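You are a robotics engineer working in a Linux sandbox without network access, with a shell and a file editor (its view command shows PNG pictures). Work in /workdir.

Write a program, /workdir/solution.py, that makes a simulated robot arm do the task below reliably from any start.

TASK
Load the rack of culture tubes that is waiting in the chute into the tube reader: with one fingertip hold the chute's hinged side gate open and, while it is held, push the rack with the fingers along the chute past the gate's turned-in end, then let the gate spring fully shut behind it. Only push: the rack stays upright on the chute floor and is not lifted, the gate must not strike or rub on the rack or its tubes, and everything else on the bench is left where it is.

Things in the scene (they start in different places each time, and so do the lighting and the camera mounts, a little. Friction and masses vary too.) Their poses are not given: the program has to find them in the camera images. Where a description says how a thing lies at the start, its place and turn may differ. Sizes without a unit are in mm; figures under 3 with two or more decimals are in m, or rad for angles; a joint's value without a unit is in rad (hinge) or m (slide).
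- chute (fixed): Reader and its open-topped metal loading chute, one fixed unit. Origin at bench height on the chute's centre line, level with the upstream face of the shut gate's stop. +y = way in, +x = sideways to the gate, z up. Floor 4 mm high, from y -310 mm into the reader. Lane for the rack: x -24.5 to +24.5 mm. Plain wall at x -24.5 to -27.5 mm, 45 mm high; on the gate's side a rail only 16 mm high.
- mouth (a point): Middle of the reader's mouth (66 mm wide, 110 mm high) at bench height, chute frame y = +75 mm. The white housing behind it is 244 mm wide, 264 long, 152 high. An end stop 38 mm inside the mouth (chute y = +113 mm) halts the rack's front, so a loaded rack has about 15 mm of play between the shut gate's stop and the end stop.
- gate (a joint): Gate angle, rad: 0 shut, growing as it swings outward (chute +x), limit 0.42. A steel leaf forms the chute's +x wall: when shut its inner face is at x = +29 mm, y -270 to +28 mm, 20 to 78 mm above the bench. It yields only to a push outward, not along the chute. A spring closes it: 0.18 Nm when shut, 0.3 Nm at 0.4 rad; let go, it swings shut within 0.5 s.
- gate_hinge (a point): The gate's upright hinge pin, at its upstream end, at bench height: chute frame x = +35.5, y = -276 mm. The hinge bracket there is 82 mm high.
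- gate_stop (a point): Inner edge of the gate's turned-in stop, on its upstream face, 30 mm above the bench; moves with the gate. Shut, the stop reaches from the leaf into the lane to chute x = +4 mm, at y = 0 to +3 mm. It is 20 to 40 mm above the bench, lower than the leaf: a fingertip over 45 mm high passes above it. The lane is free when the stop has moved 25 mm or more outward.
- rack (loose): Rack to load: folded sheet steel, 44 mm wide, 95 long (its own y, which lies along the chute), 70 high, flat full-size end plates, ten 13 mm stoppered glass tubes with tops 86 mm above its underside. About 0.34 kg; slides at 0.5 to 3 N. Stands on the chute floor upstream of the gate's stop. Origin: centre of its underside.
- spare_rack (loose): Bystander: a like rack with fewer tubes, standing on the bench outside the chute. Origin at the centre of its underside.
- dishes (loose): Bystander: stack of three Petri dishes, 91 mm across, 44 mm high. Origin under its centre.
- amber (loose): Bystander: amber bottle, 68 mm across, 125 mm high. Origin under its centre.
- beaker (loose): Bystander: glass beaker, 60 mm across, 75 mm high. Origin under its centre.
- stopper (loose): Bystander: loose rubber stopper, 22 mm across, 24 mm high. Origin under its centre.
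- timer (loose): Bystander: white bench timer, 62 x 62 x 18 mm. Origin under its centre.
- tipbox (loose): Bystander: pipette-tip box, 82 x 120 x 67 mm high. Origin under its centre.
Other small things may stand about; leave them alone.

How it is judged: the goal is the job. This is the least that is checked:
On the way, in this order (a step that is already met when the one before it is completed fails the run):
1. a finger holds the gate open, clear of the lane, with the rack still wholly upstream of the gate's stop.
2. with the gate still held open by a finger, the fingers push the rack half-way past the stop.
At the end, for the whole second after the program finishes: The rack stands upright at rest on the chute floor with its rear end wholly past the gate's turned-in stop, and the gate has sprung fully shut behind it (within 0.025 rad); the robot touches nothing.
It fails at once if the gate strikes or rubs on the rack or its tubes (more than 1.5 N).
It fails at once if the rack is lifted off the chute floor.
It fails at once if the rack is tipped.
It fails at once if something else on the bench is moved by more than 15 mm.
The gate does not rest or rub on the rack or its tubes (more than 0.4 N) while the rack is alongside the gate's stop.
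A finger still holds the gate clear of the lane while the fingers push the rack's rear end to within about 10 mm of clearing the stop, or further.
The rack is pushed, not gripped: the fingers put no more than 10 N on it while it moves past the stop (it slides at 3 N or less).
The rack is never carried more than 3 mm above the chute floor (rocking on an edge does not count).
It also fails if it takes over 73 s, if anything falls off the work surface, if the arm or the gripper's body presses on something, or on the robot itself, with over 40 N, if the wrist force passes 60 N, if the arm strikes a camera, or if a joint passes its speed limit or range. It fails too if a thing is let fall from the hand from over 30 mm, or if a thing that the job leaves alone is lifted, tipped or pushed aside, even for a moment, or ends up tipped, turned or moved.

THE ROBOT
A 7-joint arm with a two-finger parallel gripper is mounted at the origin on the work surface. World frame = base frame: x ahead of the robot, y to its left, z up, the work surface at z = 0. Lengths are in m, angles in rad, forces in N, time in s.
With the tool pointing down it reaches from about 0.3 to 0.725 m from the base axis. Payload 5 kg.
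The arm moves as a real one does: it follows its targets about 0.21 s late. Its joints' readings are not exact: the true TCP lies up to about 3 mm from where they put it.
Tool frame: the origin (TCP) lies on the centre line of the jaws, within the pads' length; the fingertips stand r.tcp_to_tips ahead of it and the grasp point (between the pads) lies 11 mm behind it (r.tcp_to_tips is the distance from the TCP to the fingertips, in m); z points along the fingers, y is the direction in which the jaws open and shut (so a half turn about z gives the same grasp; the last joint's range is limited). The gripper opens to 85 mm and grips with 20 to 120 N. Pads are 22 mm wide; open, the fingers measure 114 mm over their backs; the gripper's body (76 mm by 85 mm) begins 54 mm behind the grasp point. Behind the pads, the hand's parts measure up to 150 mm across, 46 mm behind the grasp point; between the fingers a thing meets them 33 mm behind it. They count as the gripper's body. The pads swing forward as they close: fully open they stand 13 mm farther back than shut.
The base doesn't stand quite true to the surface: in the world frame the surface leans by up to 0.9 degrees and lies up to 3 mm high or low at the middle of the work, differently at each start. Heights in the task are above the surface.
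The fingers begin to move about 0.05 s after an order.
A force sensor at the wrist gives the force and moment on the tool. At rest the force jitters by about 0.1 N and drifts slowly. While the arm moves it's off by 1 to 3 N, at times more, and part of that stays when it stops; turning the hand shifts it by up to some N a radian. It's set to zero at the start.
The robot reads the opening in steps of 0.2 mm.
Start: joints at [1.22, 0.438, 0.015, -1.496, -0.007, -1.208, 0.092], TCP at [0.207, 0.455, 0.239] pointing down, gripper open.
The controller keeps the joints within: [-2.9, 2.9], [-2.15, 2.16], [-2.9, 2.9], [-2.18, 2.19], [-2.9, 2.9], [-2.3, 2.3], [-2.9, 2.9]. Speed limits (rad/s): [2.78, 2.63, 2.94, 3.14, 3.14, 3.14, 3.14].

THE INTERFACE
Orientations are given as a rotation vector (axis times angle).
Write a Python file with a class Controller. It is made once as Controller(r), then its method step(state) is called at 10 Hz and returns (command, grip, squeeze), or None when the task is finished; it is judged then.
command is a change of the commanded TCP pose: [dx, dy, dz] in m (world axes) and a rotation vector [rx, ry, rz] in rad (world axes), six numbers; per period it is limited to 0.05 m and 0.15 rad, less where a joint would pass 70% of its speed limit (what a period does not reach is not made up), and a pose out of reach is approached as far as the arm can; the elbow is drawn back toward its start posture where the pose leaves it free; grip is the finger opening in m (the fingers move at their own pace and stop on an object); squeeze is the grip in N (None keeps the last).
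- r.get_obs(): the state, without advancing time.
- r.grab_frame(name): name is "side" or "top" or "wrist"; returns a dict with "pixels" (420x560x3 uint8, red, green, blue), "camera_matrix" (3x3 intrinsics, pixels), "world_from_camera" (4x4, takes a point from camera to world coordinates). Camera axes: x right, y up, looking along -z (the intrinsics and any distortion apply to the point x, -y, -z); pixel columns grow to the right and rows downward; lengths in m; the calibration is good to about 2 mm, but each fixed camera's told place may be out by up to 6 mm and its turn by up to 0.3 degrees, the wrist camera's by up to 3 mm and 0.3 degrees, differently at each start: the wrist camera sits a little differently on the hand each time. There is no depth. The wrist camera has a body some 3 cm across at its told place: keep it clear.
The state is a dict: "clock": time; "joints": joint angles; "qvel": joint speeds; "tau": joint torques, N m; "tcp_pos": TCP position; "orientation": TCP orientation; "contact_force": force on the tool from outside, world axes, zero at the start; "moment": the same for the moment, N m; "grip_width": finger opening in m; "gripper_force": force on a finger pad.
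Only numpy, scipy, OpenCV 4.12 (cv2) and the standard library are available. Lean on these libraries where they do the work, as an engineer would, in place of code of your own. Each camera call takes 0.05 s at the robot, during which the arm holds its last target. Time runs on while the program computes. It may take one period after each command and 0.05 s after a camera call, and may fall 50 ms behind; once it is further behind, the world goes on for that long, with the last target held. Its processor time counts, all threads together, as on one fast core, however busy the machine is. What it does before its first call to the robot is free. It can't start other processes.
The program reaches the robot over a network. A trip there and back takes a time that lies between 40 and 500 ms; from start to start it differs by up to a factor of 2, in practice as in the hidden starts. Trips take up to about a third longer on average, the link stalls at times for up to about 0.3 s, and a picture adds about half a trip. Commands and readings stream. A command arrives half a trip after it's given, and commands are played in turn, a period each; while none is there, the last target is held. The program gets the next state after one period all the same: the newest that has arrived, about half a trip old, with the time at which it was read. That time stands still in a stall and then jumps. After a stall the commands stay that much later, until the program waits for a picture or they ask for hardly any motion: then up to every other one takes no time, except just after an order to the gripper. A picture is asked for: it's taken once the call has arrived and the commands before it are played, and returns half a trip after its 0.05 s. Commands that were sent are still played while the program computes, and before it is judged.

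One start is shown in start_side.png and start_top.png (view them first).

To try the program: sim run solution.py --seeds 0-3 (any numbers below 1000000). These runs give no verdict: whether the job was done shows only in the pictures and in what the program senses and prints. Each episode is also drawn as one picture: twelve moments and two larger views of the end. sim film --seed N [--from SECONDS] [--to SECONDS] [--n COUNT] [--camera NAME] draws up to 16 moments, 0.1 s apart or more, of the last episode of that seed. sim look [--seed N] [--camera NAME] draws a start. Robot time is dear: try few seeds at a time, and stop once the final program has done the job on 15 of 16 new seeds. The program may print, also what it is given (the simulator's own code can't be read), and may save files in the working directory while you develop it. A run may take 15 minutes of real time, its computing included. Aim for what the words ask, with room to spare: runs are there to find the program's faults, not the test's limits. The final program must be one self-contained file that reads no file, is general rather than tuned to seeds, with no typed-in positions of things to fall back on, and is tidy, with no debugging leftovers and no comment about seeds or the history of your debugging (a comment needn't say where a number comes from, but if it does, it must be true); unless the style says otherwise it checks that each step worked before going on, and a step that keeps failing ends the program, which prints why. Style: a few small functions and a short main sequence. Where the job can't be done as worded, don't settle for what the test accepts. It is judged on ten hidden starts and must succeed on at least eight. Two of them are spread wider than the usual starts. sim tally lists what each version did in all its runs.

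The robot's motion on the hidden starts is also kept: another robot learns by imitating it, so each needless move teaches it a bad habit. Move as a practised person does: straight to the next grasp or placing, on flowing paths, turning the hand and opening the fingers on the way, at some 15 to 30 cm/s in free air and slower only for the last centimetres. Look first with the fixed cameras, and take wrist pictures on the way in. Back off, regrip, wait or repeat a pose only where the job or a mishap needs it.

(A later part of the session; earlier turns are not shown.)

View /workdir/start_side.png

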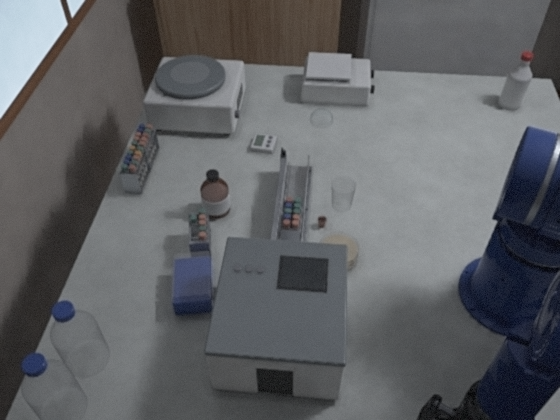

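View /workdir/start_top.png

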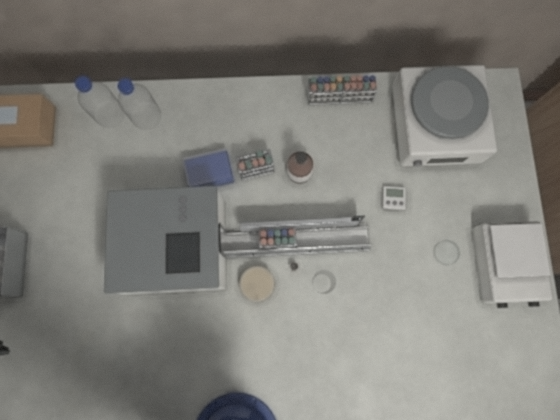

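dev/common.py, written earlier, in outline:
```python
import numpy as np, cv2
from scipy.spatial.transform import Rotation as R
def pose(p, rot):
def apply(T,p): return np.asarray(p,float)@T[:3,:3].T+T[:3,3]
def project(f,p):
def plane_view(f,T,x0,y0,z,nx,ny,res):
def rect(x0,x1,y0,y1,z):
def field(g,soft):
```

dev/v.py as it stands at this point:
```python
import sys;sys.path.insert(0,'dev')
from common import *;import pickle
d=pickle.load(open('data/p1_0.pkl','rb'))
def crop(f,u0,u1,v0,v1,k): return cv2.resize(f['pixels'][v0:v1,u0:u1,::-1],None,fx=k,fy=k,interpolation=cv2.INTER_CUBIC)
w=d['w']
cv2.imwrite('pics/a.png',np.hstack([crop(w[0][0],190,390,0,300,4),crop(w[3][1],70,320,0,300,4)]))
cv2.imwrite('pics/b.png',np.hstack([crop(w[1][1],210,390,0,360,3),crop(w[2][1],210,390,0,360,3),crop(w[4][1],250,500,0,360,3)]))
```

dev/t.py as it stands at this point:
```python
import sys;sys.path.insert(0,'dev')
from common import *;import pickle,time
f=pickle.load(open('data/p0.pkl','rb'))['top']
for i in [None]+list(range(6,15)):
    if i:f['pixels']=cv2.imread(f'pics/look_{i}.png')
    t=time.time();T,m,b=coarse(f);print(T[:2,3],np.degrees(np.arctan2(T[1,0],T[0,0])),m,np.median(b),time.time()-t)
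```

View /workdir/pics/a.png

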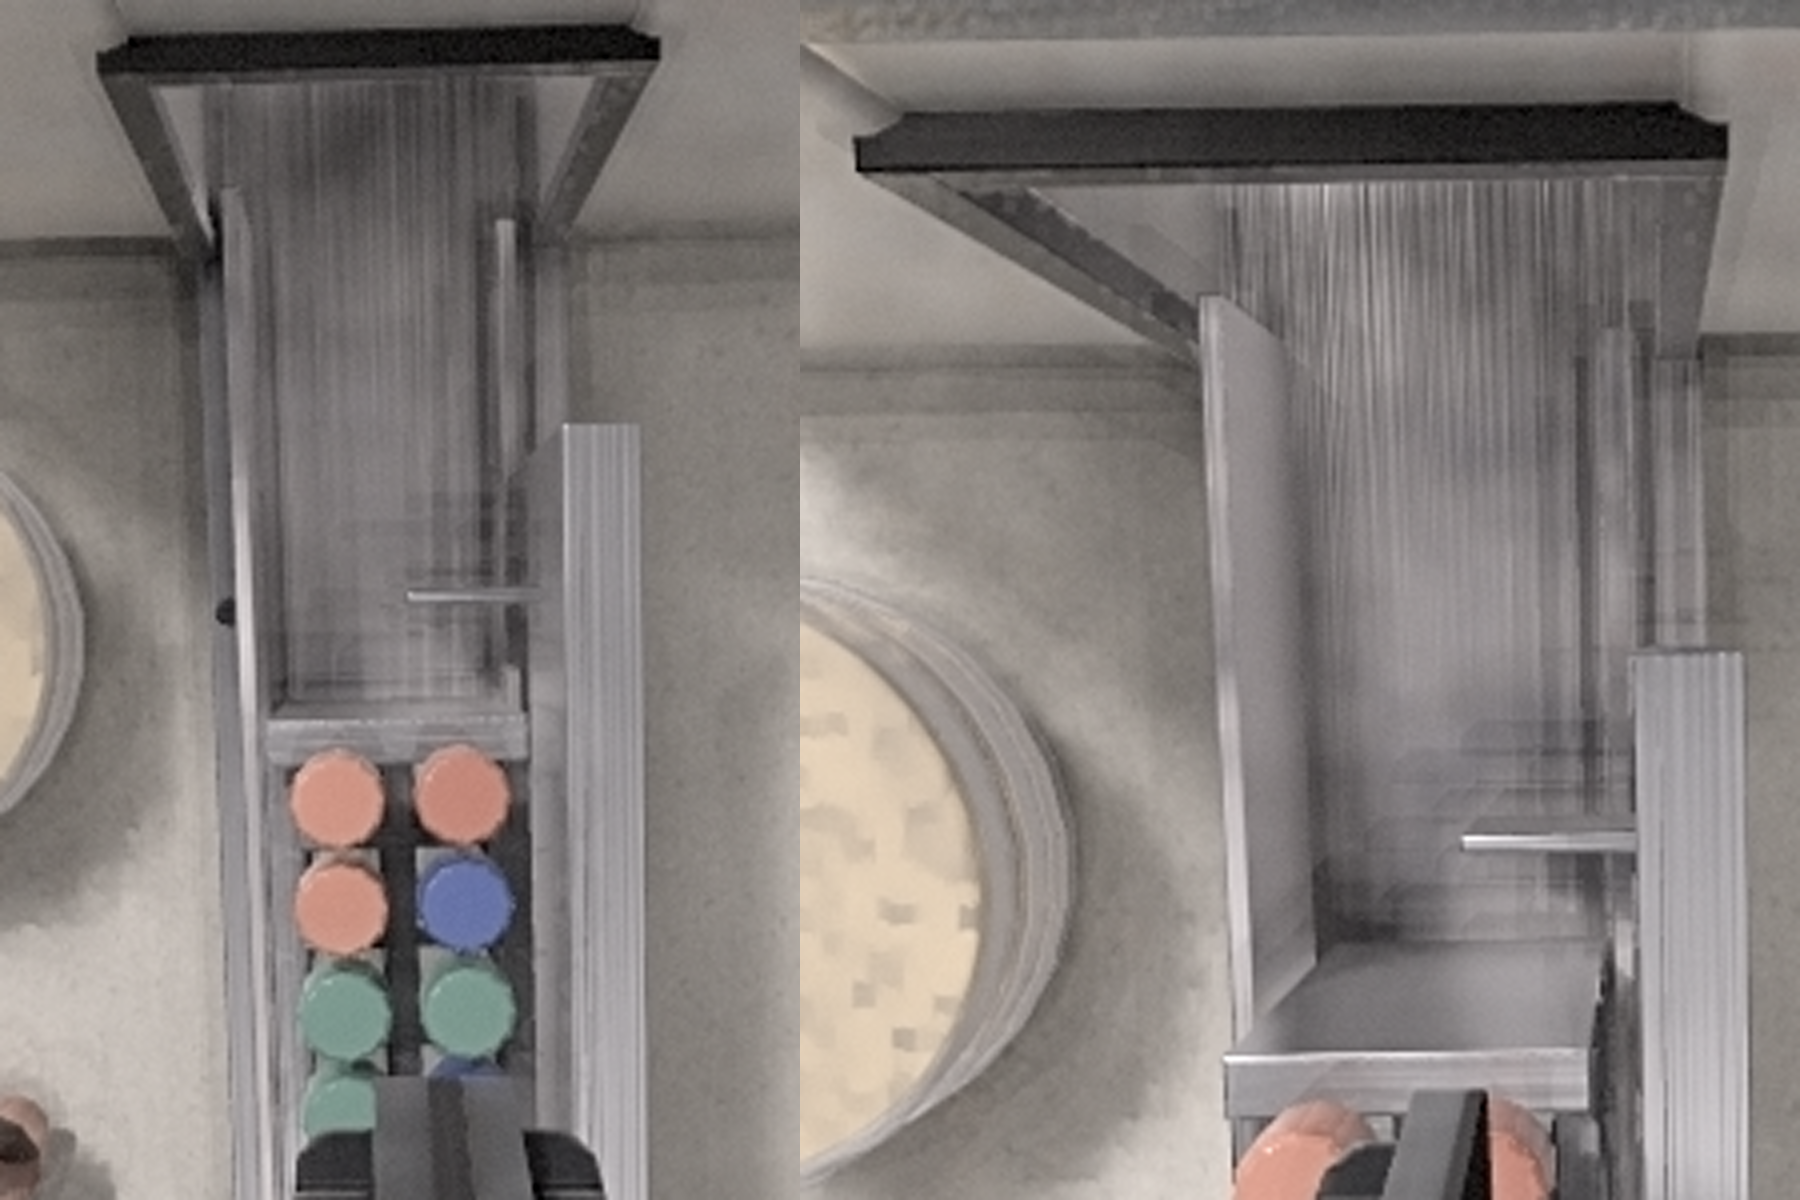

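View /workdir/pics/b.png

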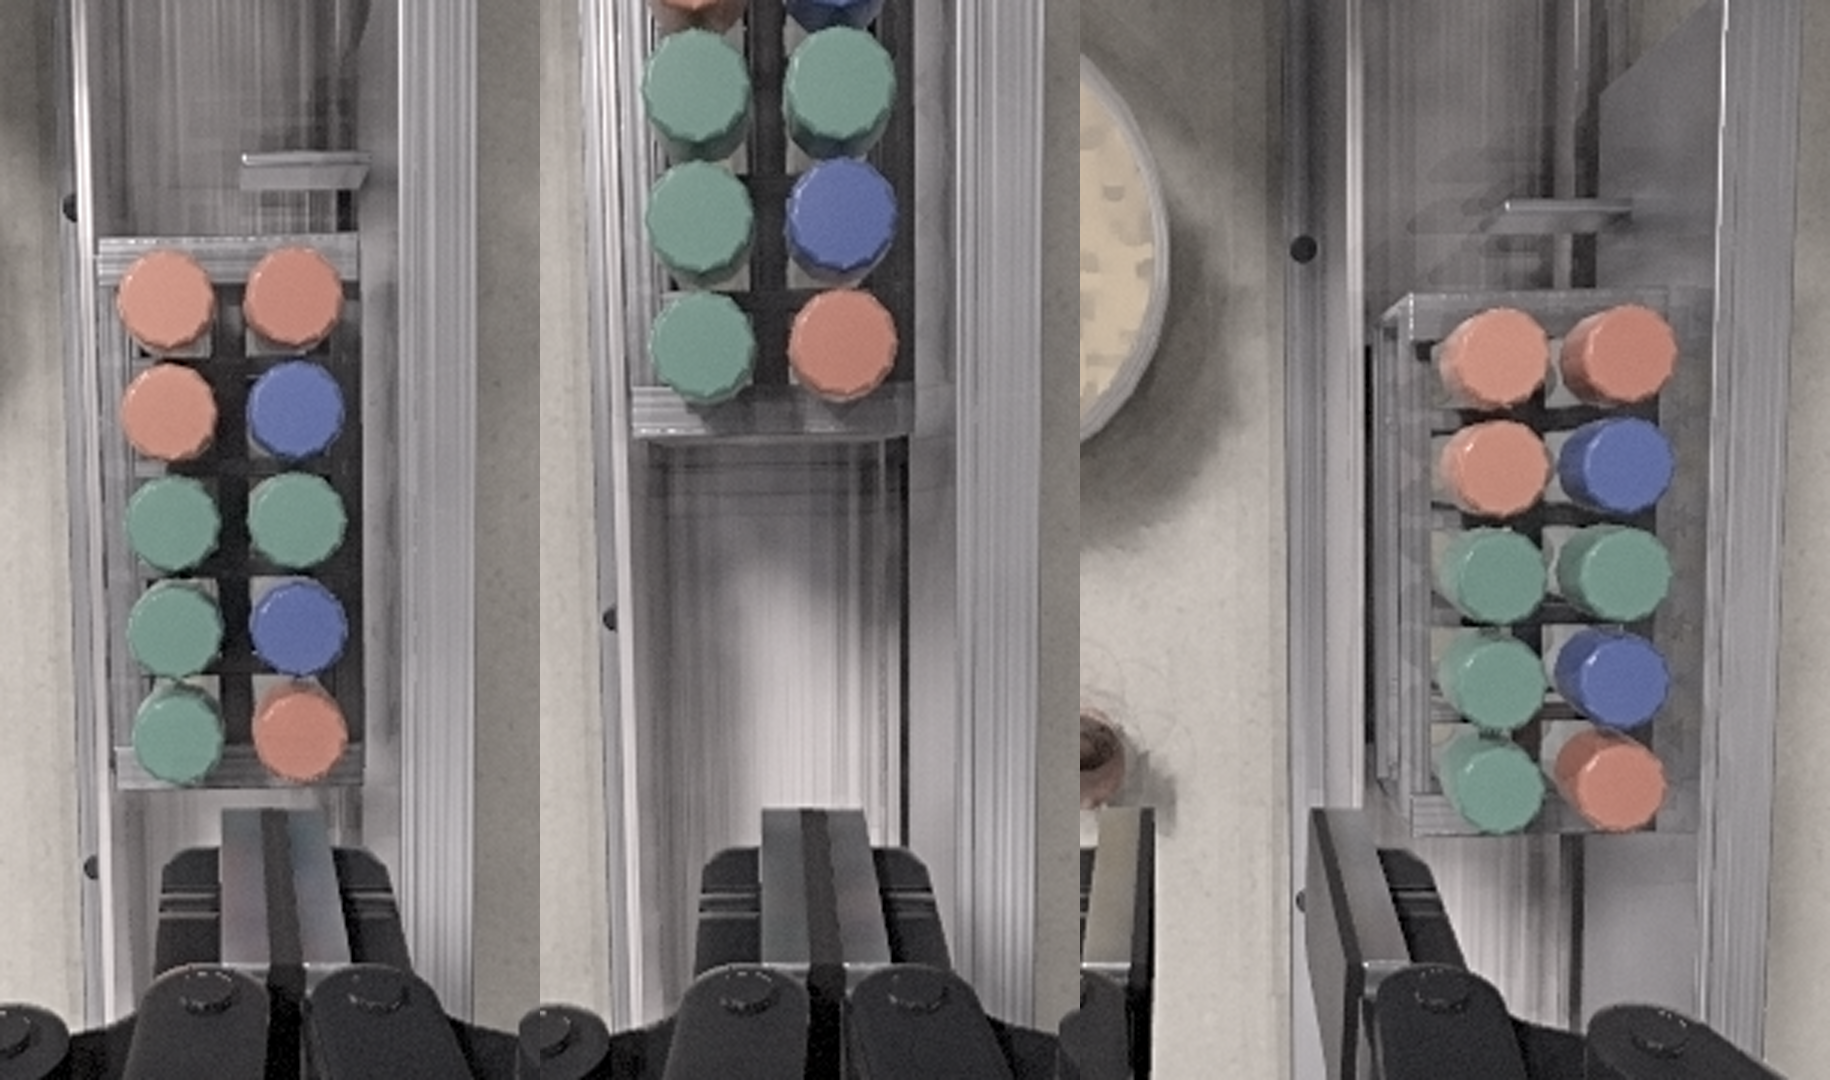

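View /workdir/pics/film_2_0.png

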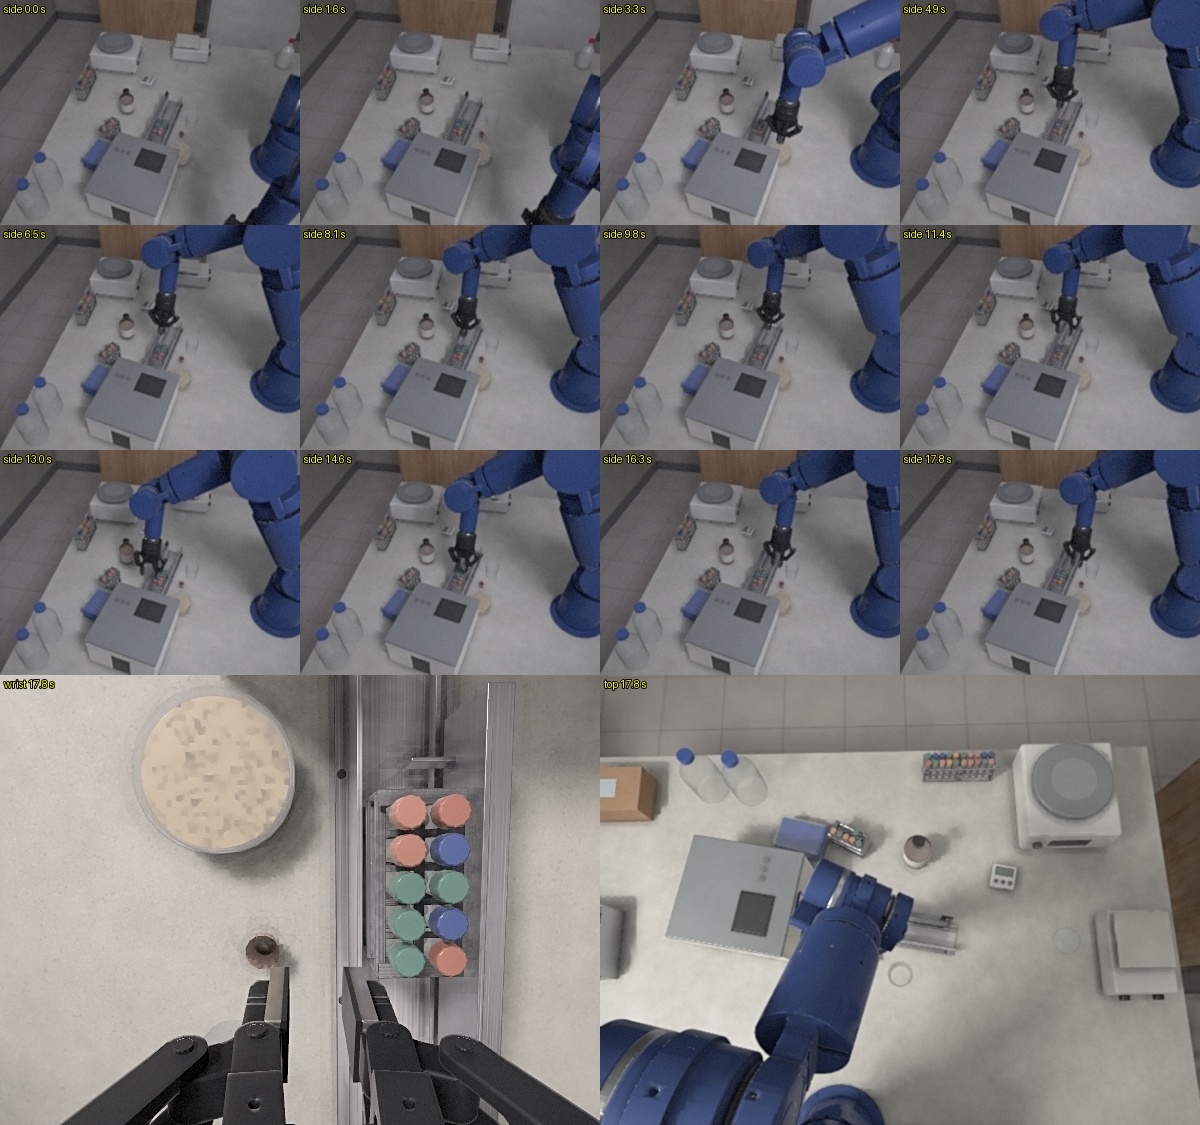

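```bash
cd /workdir; cat > dev/tri.py <<'E'
import sys;sys.path.insert(0,'dev')
from common import *;import pickle
from scipy.optimize import least_squares
np.set_printoptions(precision=1,suppress=True)
d=pickle.load(open('data/p1_0.pkl','rb'));w=d['w'];C=d['C']
V={'A':(w[0][0],190,0,4),'B':(w[3][1],70,800,4),'1':(w[1][1],210,0,3),'2':(w[2][1],210,540,3),'4':(w[4][1],250,1080,3)}
def uv(k,X,Y): f,u0,X0,s=V[k];return np.array([u0+(X-X0+.5)/s-.5,(Y+.5)/s-.5])
pts={'barL':{'A':(97,74),'B':(856,172)},'barR':{'A':(660,58),'B':(1728,158)},
'barbackL':{'A':(130,37),'B':(905,113)},'barbackR':{'A':(630,25),'B':(1677,102)},
'flin':{'A':(563,425),'B':(1632,654)},'flout':{'A':(640,425),'B':(1743,652)},
'stop':{'A':(408,601),'B':(1463,850),'1':(243,163),'4':(1505,212)},
'wallend':{'A':(222,189),'B':(1200,297)},
'rackFL':{'A':(268,721),'B':(1225,1054),'1':(99,238),'4':(1410,294)},
'rackFR':{'A':(527,714),'B':(1589,1049),'1':(358,234),'4':(1668,288)},
'rackRL':{'1':(118,789),'2':(634,438),'4':(1413,835)},
'rackRR':{'1':(364,785),'2':(912,435)},
't1L':{'A':(338,799),'1':(166,299),'4':(1498,356)},'t1R':{'A':(463,793),'1':(294,296),'4':(1626,353)},
't3L':{'A':(345,1014),'1':(172,523),'2':(696,85),'4':(1498,575)},'t3R':{'A':(468,1008),'1':(297,520),'2':(841,81),'4':(1622,572)},
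't5L':{'1':(178,738),'2':(702,349),'4':(1498,789)},'t5R':{'1':(301,735),'2':(843,345),'4':(1620,786)},
'screw':{'A':(227,612),'1':(75,207),'4':(1303,249)},
'footR':{'A':(565,238),'B':(1698,358)}}
for n,o in pts.items():
    s=least_squares(lambda p:np.concatenate([project(V[k][0],apply(C,p))-uv(k,*x) for k,x in o.items()]),[0,0,.05])
    print(n,s.x*1e3,s.fun)
# finger tips in the tool frame
f,st=w[1][1],w[1][2];T=pose(st['tcp_pos'],R.from_rotvec(st['orientation']))
print(project(f,apply(T,[[.011,0,.008],[.011,.0075,.008],[.011,-.0075,.008],[.011,0,.008-.0375]])),uv('1',221,810),uv('1',327,810),uv('1',288,963))
f,st=w[3][1],w[3][2];T=pose(st['tcp_pos'],R.from_rotvec(st['orientation']))
print(project(f,apply(T,[[.011,-.0225,.005],[.011,.0225,.005]])),uv('B',1485,1090))
E
python3 dev/tri.py
```

```text
barL [-45.2  72.4 118.9] [ 0.  0. -0. -0.]
barR [ 31.7  73.9 118.2] [ 0.1  0.3 -0.1 -0.2]
barbackL [-40.6  77.3 119. ] [-0.  -0.3  0.   0.2]
barbackR [ 27.2  78.  119.7] [-0.1 -0.3  0.1  0.2]
flin [22.6 29.8 82. ] [-0.2 -0.1  0.1  0.1]
flout [35.4 30.  79.8] [-0.3 -0.2  0.2  0.1]
stop [-1.6  2.6 43.5] [ 0.2  0.2  0.1 -0.2 -0.4  0.5  0.2 -0.5]
wallend [-34.5  76.2  48.7] [-0.  -0.1  0.   0.1]
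rackFL [-26.2 -18.   77.1] [ 0.1  0.2  0.5  0.2 -0.4  0.3 -0.1 -0.7]
rackFR [ 17.4 -17.3  77.3] [ 0.1  0.2  0.2  0.1 -0.2  0.  -0.2 -0.3]
rackRL [ -23.8 -112.7   76.1] [ 0.1  0.2 -0.  -0.1 -0.1 -0.1]
rackRR [  19.8 -112.2   74.9] [-0.1 -0.   0.1  0. ]
t1L [-14.2 -30.   90. ] [ 0.2 -0.  -0.2  0.2  0.  -0.2]
t1R [  6.  -29.5  90.2] [ 0.4  0.4 -0.1  0.1 -0.2 -0.4]
t3L [-13.4 -64.9  91.4] [ 0.5  0.  -0.1 -0.5 -0.9  0.6  0.7 -0.2]
t3R [  6.7 -64.4  91.4] [ 0.6  0.4  0.  -0.6 -1.1  0.6  0.8 -0.4]
t5L [ -12.5 -100.6   90.2] [ 0.2  0.3 -0.2 -0.  -0.  -0.3]
t5R [   7.7 -100.1   90.4] [ 0.2  0.3 -0.2 -0.   0.  -0.3]
screw [-38.    1.6  11.4] [ 0.5  0.2 -0.3  0.2 -0.1 -0.4]
footR [31.4 74.5 15.4] [ 0.5  0.7 -0.4 -0.5]
[[295.7 262.5]
 [314.9 262.5]
 [276.5 262.6]
 [299.2 318.1]] [283.3 269.7] [318.7 269.7] [305.7 320.7]
[[238.  265.2]
 [355.5 265.1]] [240.9 272.1]
```

```bash
cd /workdir; python3 - <<'E'
s=open('dev/probe1.py').read()
i=s.index("        d={'top'")
s=s[:i]+'''        d={'top':s.r.grab_frame('top'),'start':s.r.grab_frame('wrist'),'st0':s.st,'w':[]}
        C,m,_=coarse(d['top']);d['C']=C
        def tool(x,y,z,tilt=12):
            rot=R.from_euler('x',tilt,degrees=True)*R.from_matrix([[0,1,0],[1,0,0],[0,0,-1]])
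            return C@pose(np.array([x,y,z]),rot)
        yield from s.move(tool(0,-.035,.19),2.6,.085)
        d['w'].append(s.r.grab_frame('wrist'))
        L=[]
        for c in s.move(tool(0,-.13,.13),1.2,.0):
            yield c;L.append((round(s.st['clock'],2),round(s.st['grip_width'],3)))
        d['w'].append(s.r.grab_frame('wrist'));print(m,L,s.r.get_obs()['grip_width'])
        n=len([x for x in os.listdir('/workdir/data') if x.startswith('p2')])
        pickle.dump(d,open('/workdir/data/p2_%d.pkl'%(C[1,3]*1e4+5000),'wb'))
'''
open('dev/probe2.py','w').write(s)
E
sim run dev/probe2.py --seeds 1-4; sim run dev/probe2.py --seeds 8; python3 - <<'E'
import pickle,cv2,numpy as np,glob
ims=[]
for n in sorted(glob.glob('data/p2*')):
    d=pickle.load(open(n,'rb'));ims.append(d['w'][0]['pixels'][:,:,::-1])
ims.append(d['start']['pixels'][:,:,::-1])
cv2.imwrite('pics/b.png',np.vstack([np.hstack(ims[i:i+3]) for i in(0,3)]))
E
```

View /workdir/pics/b.png

```text
seed 1: ran (6.44 s)
  peaks (forces smoothed over 0.04 s; joint_speed as a share of its limit): {'wrist_N': 0.57, 'joint_speed': 0.38}
  printed:
    574.2752685546875 [(3.59, 0.085), (3.67, 0.085), (3.77, 0.077), (3.89, 0.061), (3.99, 0.046), (4.08, 0.032), (4.19, 0.014), (4.28, 0.002), (4.38, 0.0), (4.47, 0.0), (4.58, 0.0), (4.69, 0.0)] 0.0
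seed 2: ran (6.6 s)
  peaks (forces smoothed over 0.04 s; joint_speed as a share of its limit): {'wrist_N': 0.73, 'joint_speed': 0.33}
  printed:
    485.99884033203125 [(3.66, 0.085), (3.76, 0.085), (3.85, 0.077), (3.94, 0.065), (4.03, 0.051), (4.16, 0.032), (4.26, 0.016), (4.36, 0.001), (4.45, 0.0), (4.56, 0.0), (4.62, 0.0), (4.72, 0.0)] 0.0
seed 3: ran (6.32 s)
  peaks (forces smoothed over 0.04 s; joint_speed as a share of its limit): {'wrist_N': 0.6, 'joint_speed': 0.39}
  printed:
    525.9494018554688 [(3.49, 0.085), (3.6, 0.085), (3.69, 0.076), (3.8, 0.061), (3.86, 0.052), (3.99, 0.032), (4.11, 0.013), (4.21, 0.0), (4.27, 0.0), (4.39, 0.0), (4.5, 0.0), (4.61, 0.0)] 0.0
seed 4: ran (7.27 s)
  peaks (forces smoothed over 0.04 s; joint_speed as a share of its limit): {'wrist_N': 0.66, 'joint_speed': 0.35}
  printed:
    331.64654541015625 [(4.15, 0.085), (4.25, 0.085), (4.38, 0.085), (4.46, 0.084), (4.51, 0.078), (4.68, 0.054), (4.78, 0.038), (4.88, 0.022), (5.0, 0.004), (5.08, 0.0), (5.16, 0.0), (5.3, 0.0)] 0.0
seed 1 drawn, picture: /workdir/pics/film_6_1.png
seed 2 drawn, picture: /workdir/pics/film_6_2.png
seed 3 drawn, picture: /workdir/pics/film_6_3.png
seed 4 drawn, picture: /workdir/pics/film_6_4.png
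4 run
seed 8: ran (6.54 s)
  peaks (forces smoothed over 0.04 s; joint_speed as a share of its limit): {'wrist_N': 1.31, 'joint_speed': 0.35}
  printed:
    453.19305419921875 [(3.73, 0.085), (3.81, 0.085), (3.94, 0.078), (4.04, 0.065), (4.13, 0.051), (4.23, 0.036), (4.34, 0.018), (4.42, 0.007), (4.53, 0.0), (4.61, 0.0), (4.72, 0.0), (4.84, 0.0)] 0.0
seed 8 drawn, picture: /workdir/pics/film_7_8.png
1 run
```

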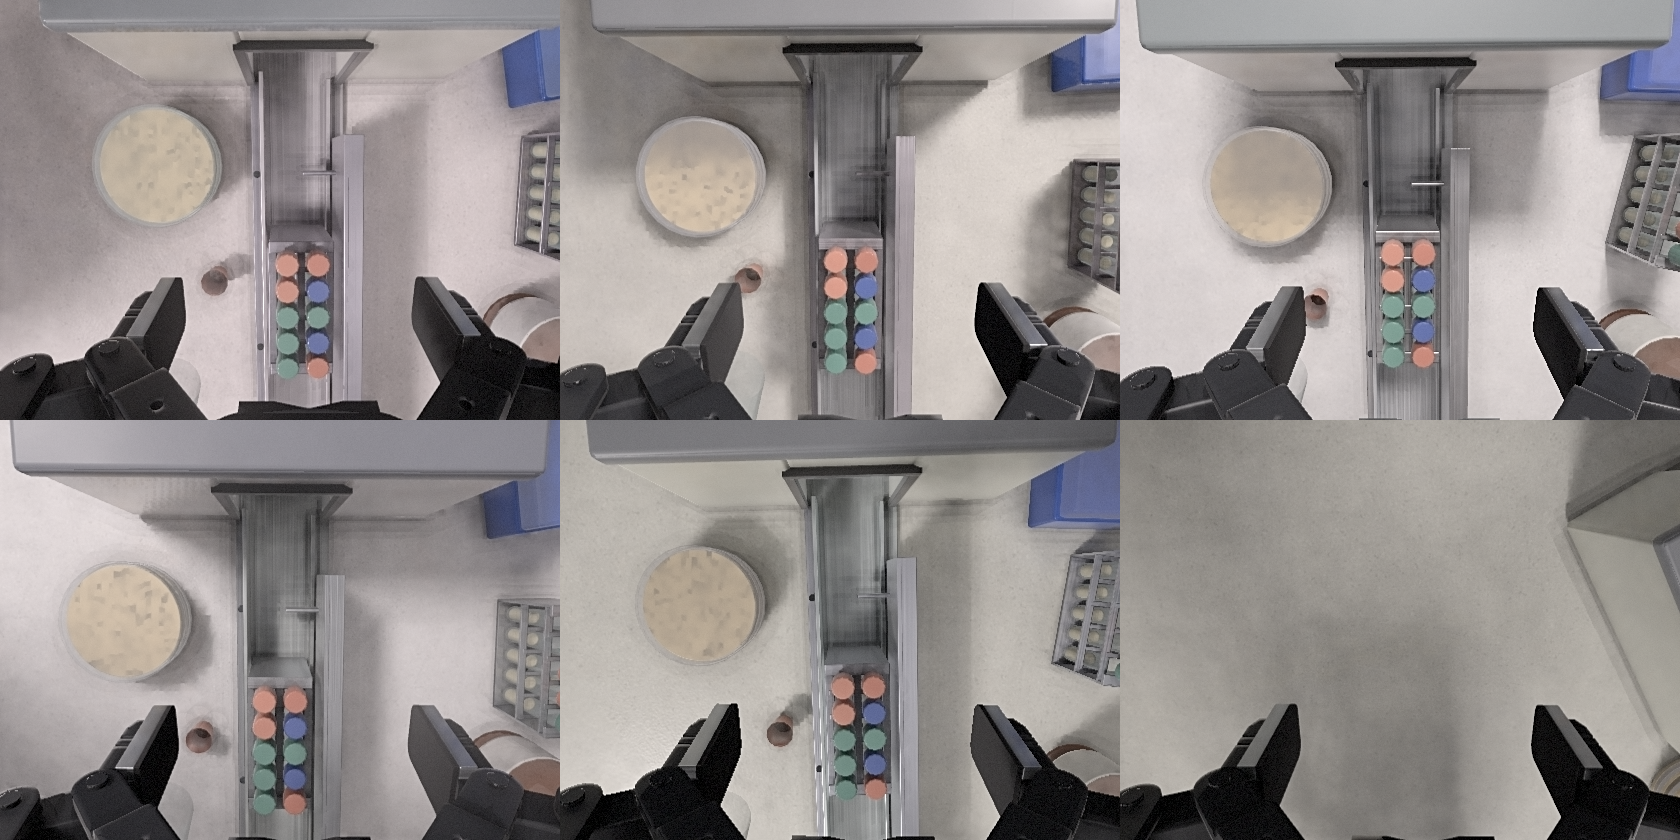

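```bash
cd /workdir; cat > dev/vis.py <<'E'
import sys;sys.path.insert(0,'dev')
from common import *
from scipy.optimize import least_squares
def moved(T,x): return T@pose(x[:3],R.from_rotvec(x[3:]))
def fit_edges(frame, model, sigma, grid, fine=(3,2,1.5)):
    img=cv2.GaussianBlur(np.log(frame['pixels']+np.float32(15)),(0,0),.8)
    along=np.linspace(.05,.95,10)[:,None];off=np.arange(-60,60.1,.5)
    def samples(x):
        e=model(x);return project(frame,e[:,:1]+along*(e[:,1:]-e[:,:1]))
    x=np.zeros(len(sigma));sigma=np.asarray(sigma)
    for search,reach in zip((grid,grid/4,None,None),(3,2.5,2,1.5)):
        p=samples(x);d=p[:,-1:]-p[:,:1];n=d[...,::-1]*[1,-1]/np.linalg.norm(d,axis=2,keepdims=True)
        J=np.stack([((samples(x+1e-4*e)-p)*n).sum(2).ravel()/1e-4 for e in np.eye(len(x))],1)
        uv=(p[:,:,None]+off[:,None]*n[:,:,None]).reshape(len(J),-1,2).astype(np.float32)
        g=np.linalg.norm(np.gradient(cv2.remap(img,uv,None,cv2.INTER_LINEAR,borderMode=cv2.BORDER_REPLICATE),.5,axis=1),axis=2)
        rows=np.arange(len(J));dx=0*x
        if search is not None:
            s=cv2.GaussianBlur(g/(g+.15),(9,1),1.5)
            k=np.clip(np.rint(search@J.T*2).astype(int)+120,0,240)
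            dx=search[s[rows,k].sum(1).argmax()]
        near=abs(off-(J@dx)[:,None])<=reach
        k=np.clip((g*near).argmax(1),1,239);a,b,c=(g[rows,k+i] for i in(-1,0,1))
        peak=(b>=a)&(b>=c)
        at=off[k]+peak*.25*(a-c)/np.minimum(a-2*b+c,-1e-6)
        w=peak*b/(b+.05)
        sol=least_squares(lambda d:np.r_[w*(J@d-at)/.5,(x+d)/sigma],dx,jac=lambda d:np.r_[w[:,None]*J/.5,np.diag(1/sigma)],loss='soft_l1',x_scale=sigma)
        x=x+sol.x
    res=at-J@sol.x
    return x,np.mean((abs(res)<1)&(w>.3)),res.reshape(-1,10),w.reshape(-1,10)
def grid(*axes): return np.stack(np.meshgrid(*axes),-1).reshape(-1,len(axes))
def span(a,n): return np.linspace(-a,a,n)
def draw(f,e,k=3,box=None):
    im=cv2.resize(f['pixels'][:,:,::-1],None,fx=k,fy=k,interpolation=cv2.INTER_CUBIC)
    for a,b in project(f,e):
        for t in np.linspace(0,1,10):
            cv2.circle(im,tuple(np.round(((a+t*(b-a)+.5)*k-.5)*16).astype(int)),20,(0,0,255),-1,cv2.LINE_AA,4)
    return im if box is None else im[box[2]*k:box[3]*k,box[0]*k:box[1]*k]
E
cat > dev/t.py <<'E'
import sys;sys.path.insert(0,'dev')
from vis import *;import pickle,glob,time
np.set_printoptions(precision=1,suppress=True,linewidth=200)
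def pads(w=42.7,t=7,z=-5,h=11):
    e=[]
    for s in(1,-1):
        e+=[[(h,s*w,z),(h,s*(w+t),z)],[(h,s*w,z),(-h,s*w,z)],[(-h,s*w,z),(-h,s*w,z-25)],[(h,s*(w+t),z),(h,s*(w+t),z-10)]]
    return np.array(e)/1e3
ims=[]
for n in sorted(glob.glob('data/p2*'))+['data/p0.pkl']:
    d=pickle.load(open(n,'rb'));f=d.get('start',d.get('wrist'));st=d.get('st0',d.get('st'))
    T=pose(st['tcp_pos'],R.from_rotvec(st['orientation']))
    m=lambda x:apply(T,pads()+x)
    x,q,res,w=fit_edges(f,m,[.004]*3,grid(span(.006,13),span(.006,13),span(.006,7)))
    print(n,x*1e3,q,np.median(res,1),(np.linalg.inv(T)@f['world_from_camera'])[:3,3]*1e3,st['grip_width'])
    ims.append(np.hstack([draw(f,m(x),4,(120,200,265,400)),draw(f,m(x),4,(400,480,265,400))]))
cv2.imwrite('pics/a.png',np.vstack([np.hstack(ims[:3]),np.hstack(ims[3:6])]))
E
python3 dev/t.py
```

View /workdir/pics/a.png

```text
data/p2_5655.pkl [ 0.9  0.7 -0.6] 0.6625 [ 0.1 -2.   0.7 -0.7  0.4  1.2 -1.4 -0.1] [  81.7   -4.7 -134.5] 0.08547
data/p2_5682.pkl [ 0.8  0.8 -4.1] 0.6125 [-0.2 -0.9  0.5 -1.   0.3  1.3 -1.4 -0.1] [  81.7   -4.7 -134.5] 0.08547
data/p2_5955.pkl [-2.   0.8 -1.8] 0.4625 [-1.3 -1.1  1.4  0.1  0.1  1.6 -1.1 -0. ] [  81.7   -4.7 -134.5] 0.08547
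data/p2_6075.pkl [-0.6 -1.4 -3.3] 0.6625 [-0.  -2.   0.6 -0.7  0.5  1.2 -1.4 -0. ] [  81.7   -4.7 -134.5] 0.08547
data/p2_6241.pkl [-0.3 -0.7 -2.9] 0.4 [-1.4 -1.2  1.3 -0.   0.2  1.5 -1.3  0.1] [  81.7   -4.8 -134.5] 0.08547
data/p0.pkl [-0.9  1.7 -4. ] 0.7375 [-0.  -0.9  0.4 -0.7  0.4  0.8 -1.6  0. ] [  81.7   -4.7 -134.5] 0.08547
```

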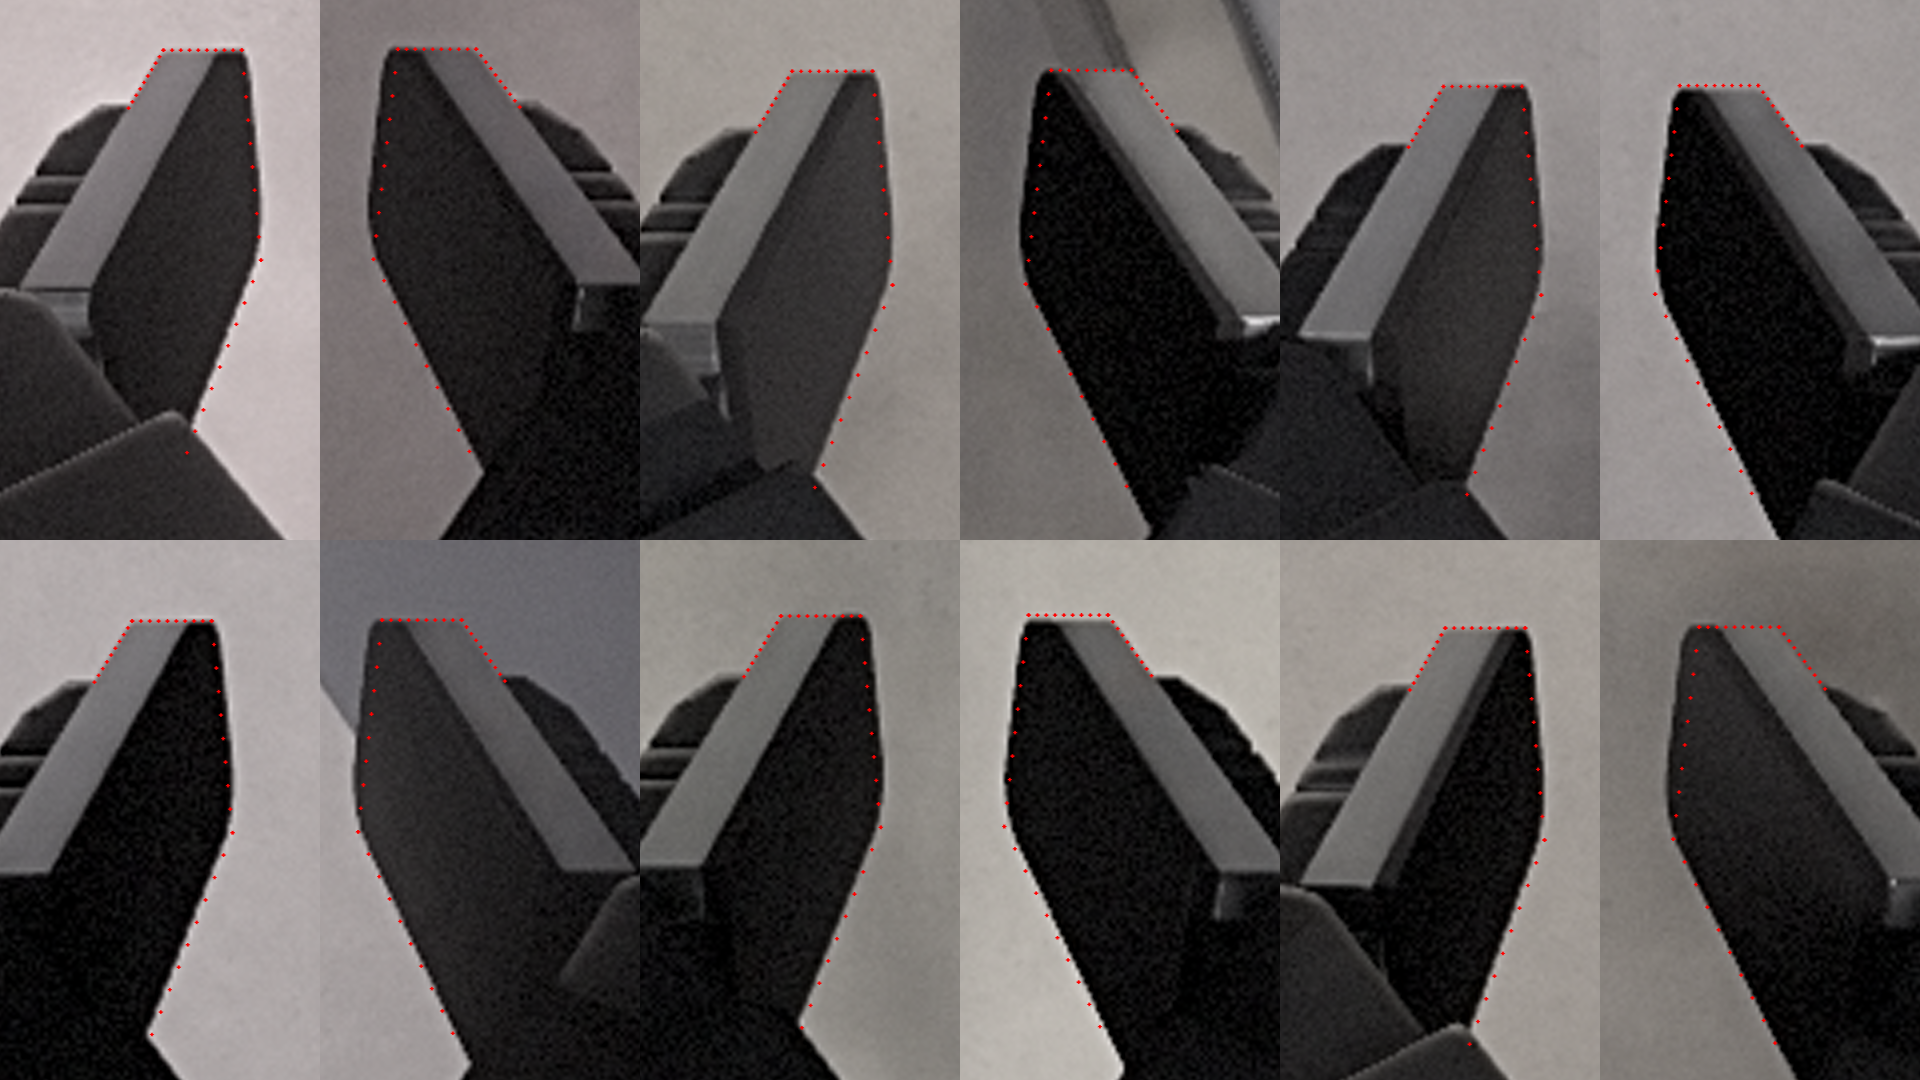

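```bash
cd /workdir; sed -i "s|img=cv2.GaussianBlur(np.log(frame\['pixels'\]+np.float32(15)),(0,0),.8)|img=cv2.GaussianBlur(frame['pixels']/np.float32(frame['pixels'].mean()),(0,0),.8)|" dev/vis.py; cat > dev/t.py <<'E'
import sys;sys.path.insert(0,'dev')
from vis import *;import pickle,glob,time
np.set_printoptions(precision=1,suppress=True,linewidth=200)
def pads(g,w=42.7,t=7,z=-5,h=11):
    e=[];g=g*1e3
    for s in(1,-1):
        e+=[[(h,s*(w+1),z),(h,s*(w+t),z)],[(8,s*(w+g[0]),z),(-8,s*(w+g[0]),z)],[(-h+g[1],s*(w+g[0]),z-4),(-h+g[1],s*(w+g[0]),z-20)],[(h,s*(w+t+g[2]),z),(h,s*(w+t+g[2]),z-9)]]
    return np.array(e)/1e3
ims=[]
for n in sorted(glob.glob('data/p2*'))+['data/p0.pkl']:
    d=pickle.load(open(n,'rb'));f=d.get('start',d.get('wrist'));st=d.get('st0',d.get('st'))
    T=pose(st['tcp_pos'],R.from_rotvec(st['orientation']))
    m=lambda x:apply(moved(T,x[:6]),pads(x[6:]))
    z=[0]
    x,q,res,w=fit_edges(f,m,[.004]*3+[.005]*3+[.00001,.003,.003],grid(span(.006,13),span(.006,13),span(.006,7),z,z,z,z,z,z))
    print(n,x*1e3,q,np.median(res,1))
print('chute')
def chute():
    e={'barback':[(-32,75.5,116),(32,75.5,116)],'barfront':[(-38,71,116),(38,71,116)],'barlow':[(-32,71,110),(32,71,110)],
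    'postL':[(-38.5,71,110),(-38.5,71,20)],'postR':[(38.5,71,110),(38.5,71,20)],
    'flout':[(41.5,26,78),(41.5,-50,78)],'flout2':[(41.5,-50,78),(41.5,-120,78)],'flin':[(29,26,78),(29,-50,78)],'flin2':[(29,-50,78),(29,-120,78)],'flend':[(30,28,78),(41,28,78)],
    'stop':[(5,0,40),(25,0,40)],'wallo':[(-27.5,70,45),(-27.5,-20,45)],'walli':[(-24.5,70,45),(-24.5,-20,45)],
    'lidL':[(-110,74,145),(-10,74,145)],'lidR':[(10,74,145),(110,74,145)],
    'baseL':[(-110,77,3),(-45,77,3)],'baseR':[(45,77,3),(110,77,3)],'floorL':[(-38,60,4),(-38,-130,4)]}
    return e
E=np.array(list(chute().values()))/1e3
for n in sorted(glob.glob('data/p2*')):
    d=pickle.load(open(n,'rb'));f=d['w'][0];C=d['C']
    m=lambda x:apply(moved(C,x),E[:11])
    t=time.time()
    x,q,res,w=fit_edges(f,m,[.02,.02,.006,.01,.01,.05],grid(span(.018,19),span(.018,19),span(.004,3),z,z,span(.04,7)))
    print(n,x*1e3,q,np.median(res,1),time.time()-t)
    ims.append(draw(f,apply(moved(C,x),E),3,(180,400,0,300)))
cv2.imwrite('pics/a.png',np.vstack([np.hstack(ims[:3]),np.hstack(ims[2:5])]))
E
python3 dev/t.py
```

View /workdir/pics/a.png

```text
data/p2_5655.pkl [-0.4  0.5  2.   1.1 -1.1 -1.9 -0.   2.2  0.8] 1.0 [-0.  -0.1 -0.   0.2 -0.  -0.  -0.   0.2]
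data/p2_5682.pkl [-0.7  0.6 -1.6 -0.3 -1.  -0.8  0.   2.2  0.8] 0.9375 [-0.  -0.1 -0.   0.1 -0.  -0.  -0.1  0.1]
data/p2_5955.pkl [-3.2  1.  -0.  -1.3 -0.3  4.8 -0.   2.2  0.9] 1.0 [-0.2 -0.1 -0.   0.2 -0.1 -0.  -0.   0.2]
data/p2_6075.pkl [-2.  -1.5 -0.9  0.9 -1.1 -0.3 -0.   2.1  0.8] 1.0 [-0.1 -0.1 -0.   0.3 -0.1 -0.1 -0.   0.1]
data/p2_6241.pkl [-1.7 -0.6 -1.  -3.4 -0.5  3.3 -0.   2.3  0.9] 1.0 [-0.  -0.  -0.1  0.1 -0.  -0.  -0.1  0.1]
data/p0.pkl [-2.4  1.4 -1.3  1.5 -0.8 -2.  -0.   2.1  0.8] 0.9625 [-0.5 -0.2 -0.1  0.6 -0.1 -0.1 -0.1  0.2]
chute
data/p2_5655.pkl [ 0.2  8.5 -2.8  6.1  9.5 -6.6] 0.8545454545454545 [ 0.5 -0.5  1.6 -0.1  0.4 -0.   0.2 -0.4 -0.1 -0.9  0.3] 0.09966492652893066
data/p2_5682.pkl [ -2.4   9.2  -1.7  10.7  -5.5 -18.4] 0.8545454545454545 [ 0.4 -0.6  1.5  0.5 -0.4  0.1  0.3 -0.3  0.  -1.   0.4] 0.0968163013458252
data/p2_5955.pkl [-7.9 -0.1  0.9 18.7 -1.2 -9.8] 0.8090909090909091 [-0.  -0.8  1.4  0.3 -0.3 -0.2  0.3 -0.3 -0.  -1.   0.2] 0.10828804969787598
data/p2_6075.pkl [-10.3  -3.6   1.1   3.1  10.2 -30.8] 0.7545454545454545 [ 0.  -1.   1.3  0.5 -0.4 -0.2 -0.1 -0.2  0.4 -1.6  0.3] 0.12056398391723633
data/p2_6241.pkl [-2.4  8.2 -2.4 -0.6  1.2  6.4] 0.8 [ 0.3 -0.6  1.6  0.3 -0.4  0.   0.2 -0.1 -0.2 -1.9 -0.2] 0.11523818969726562
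```

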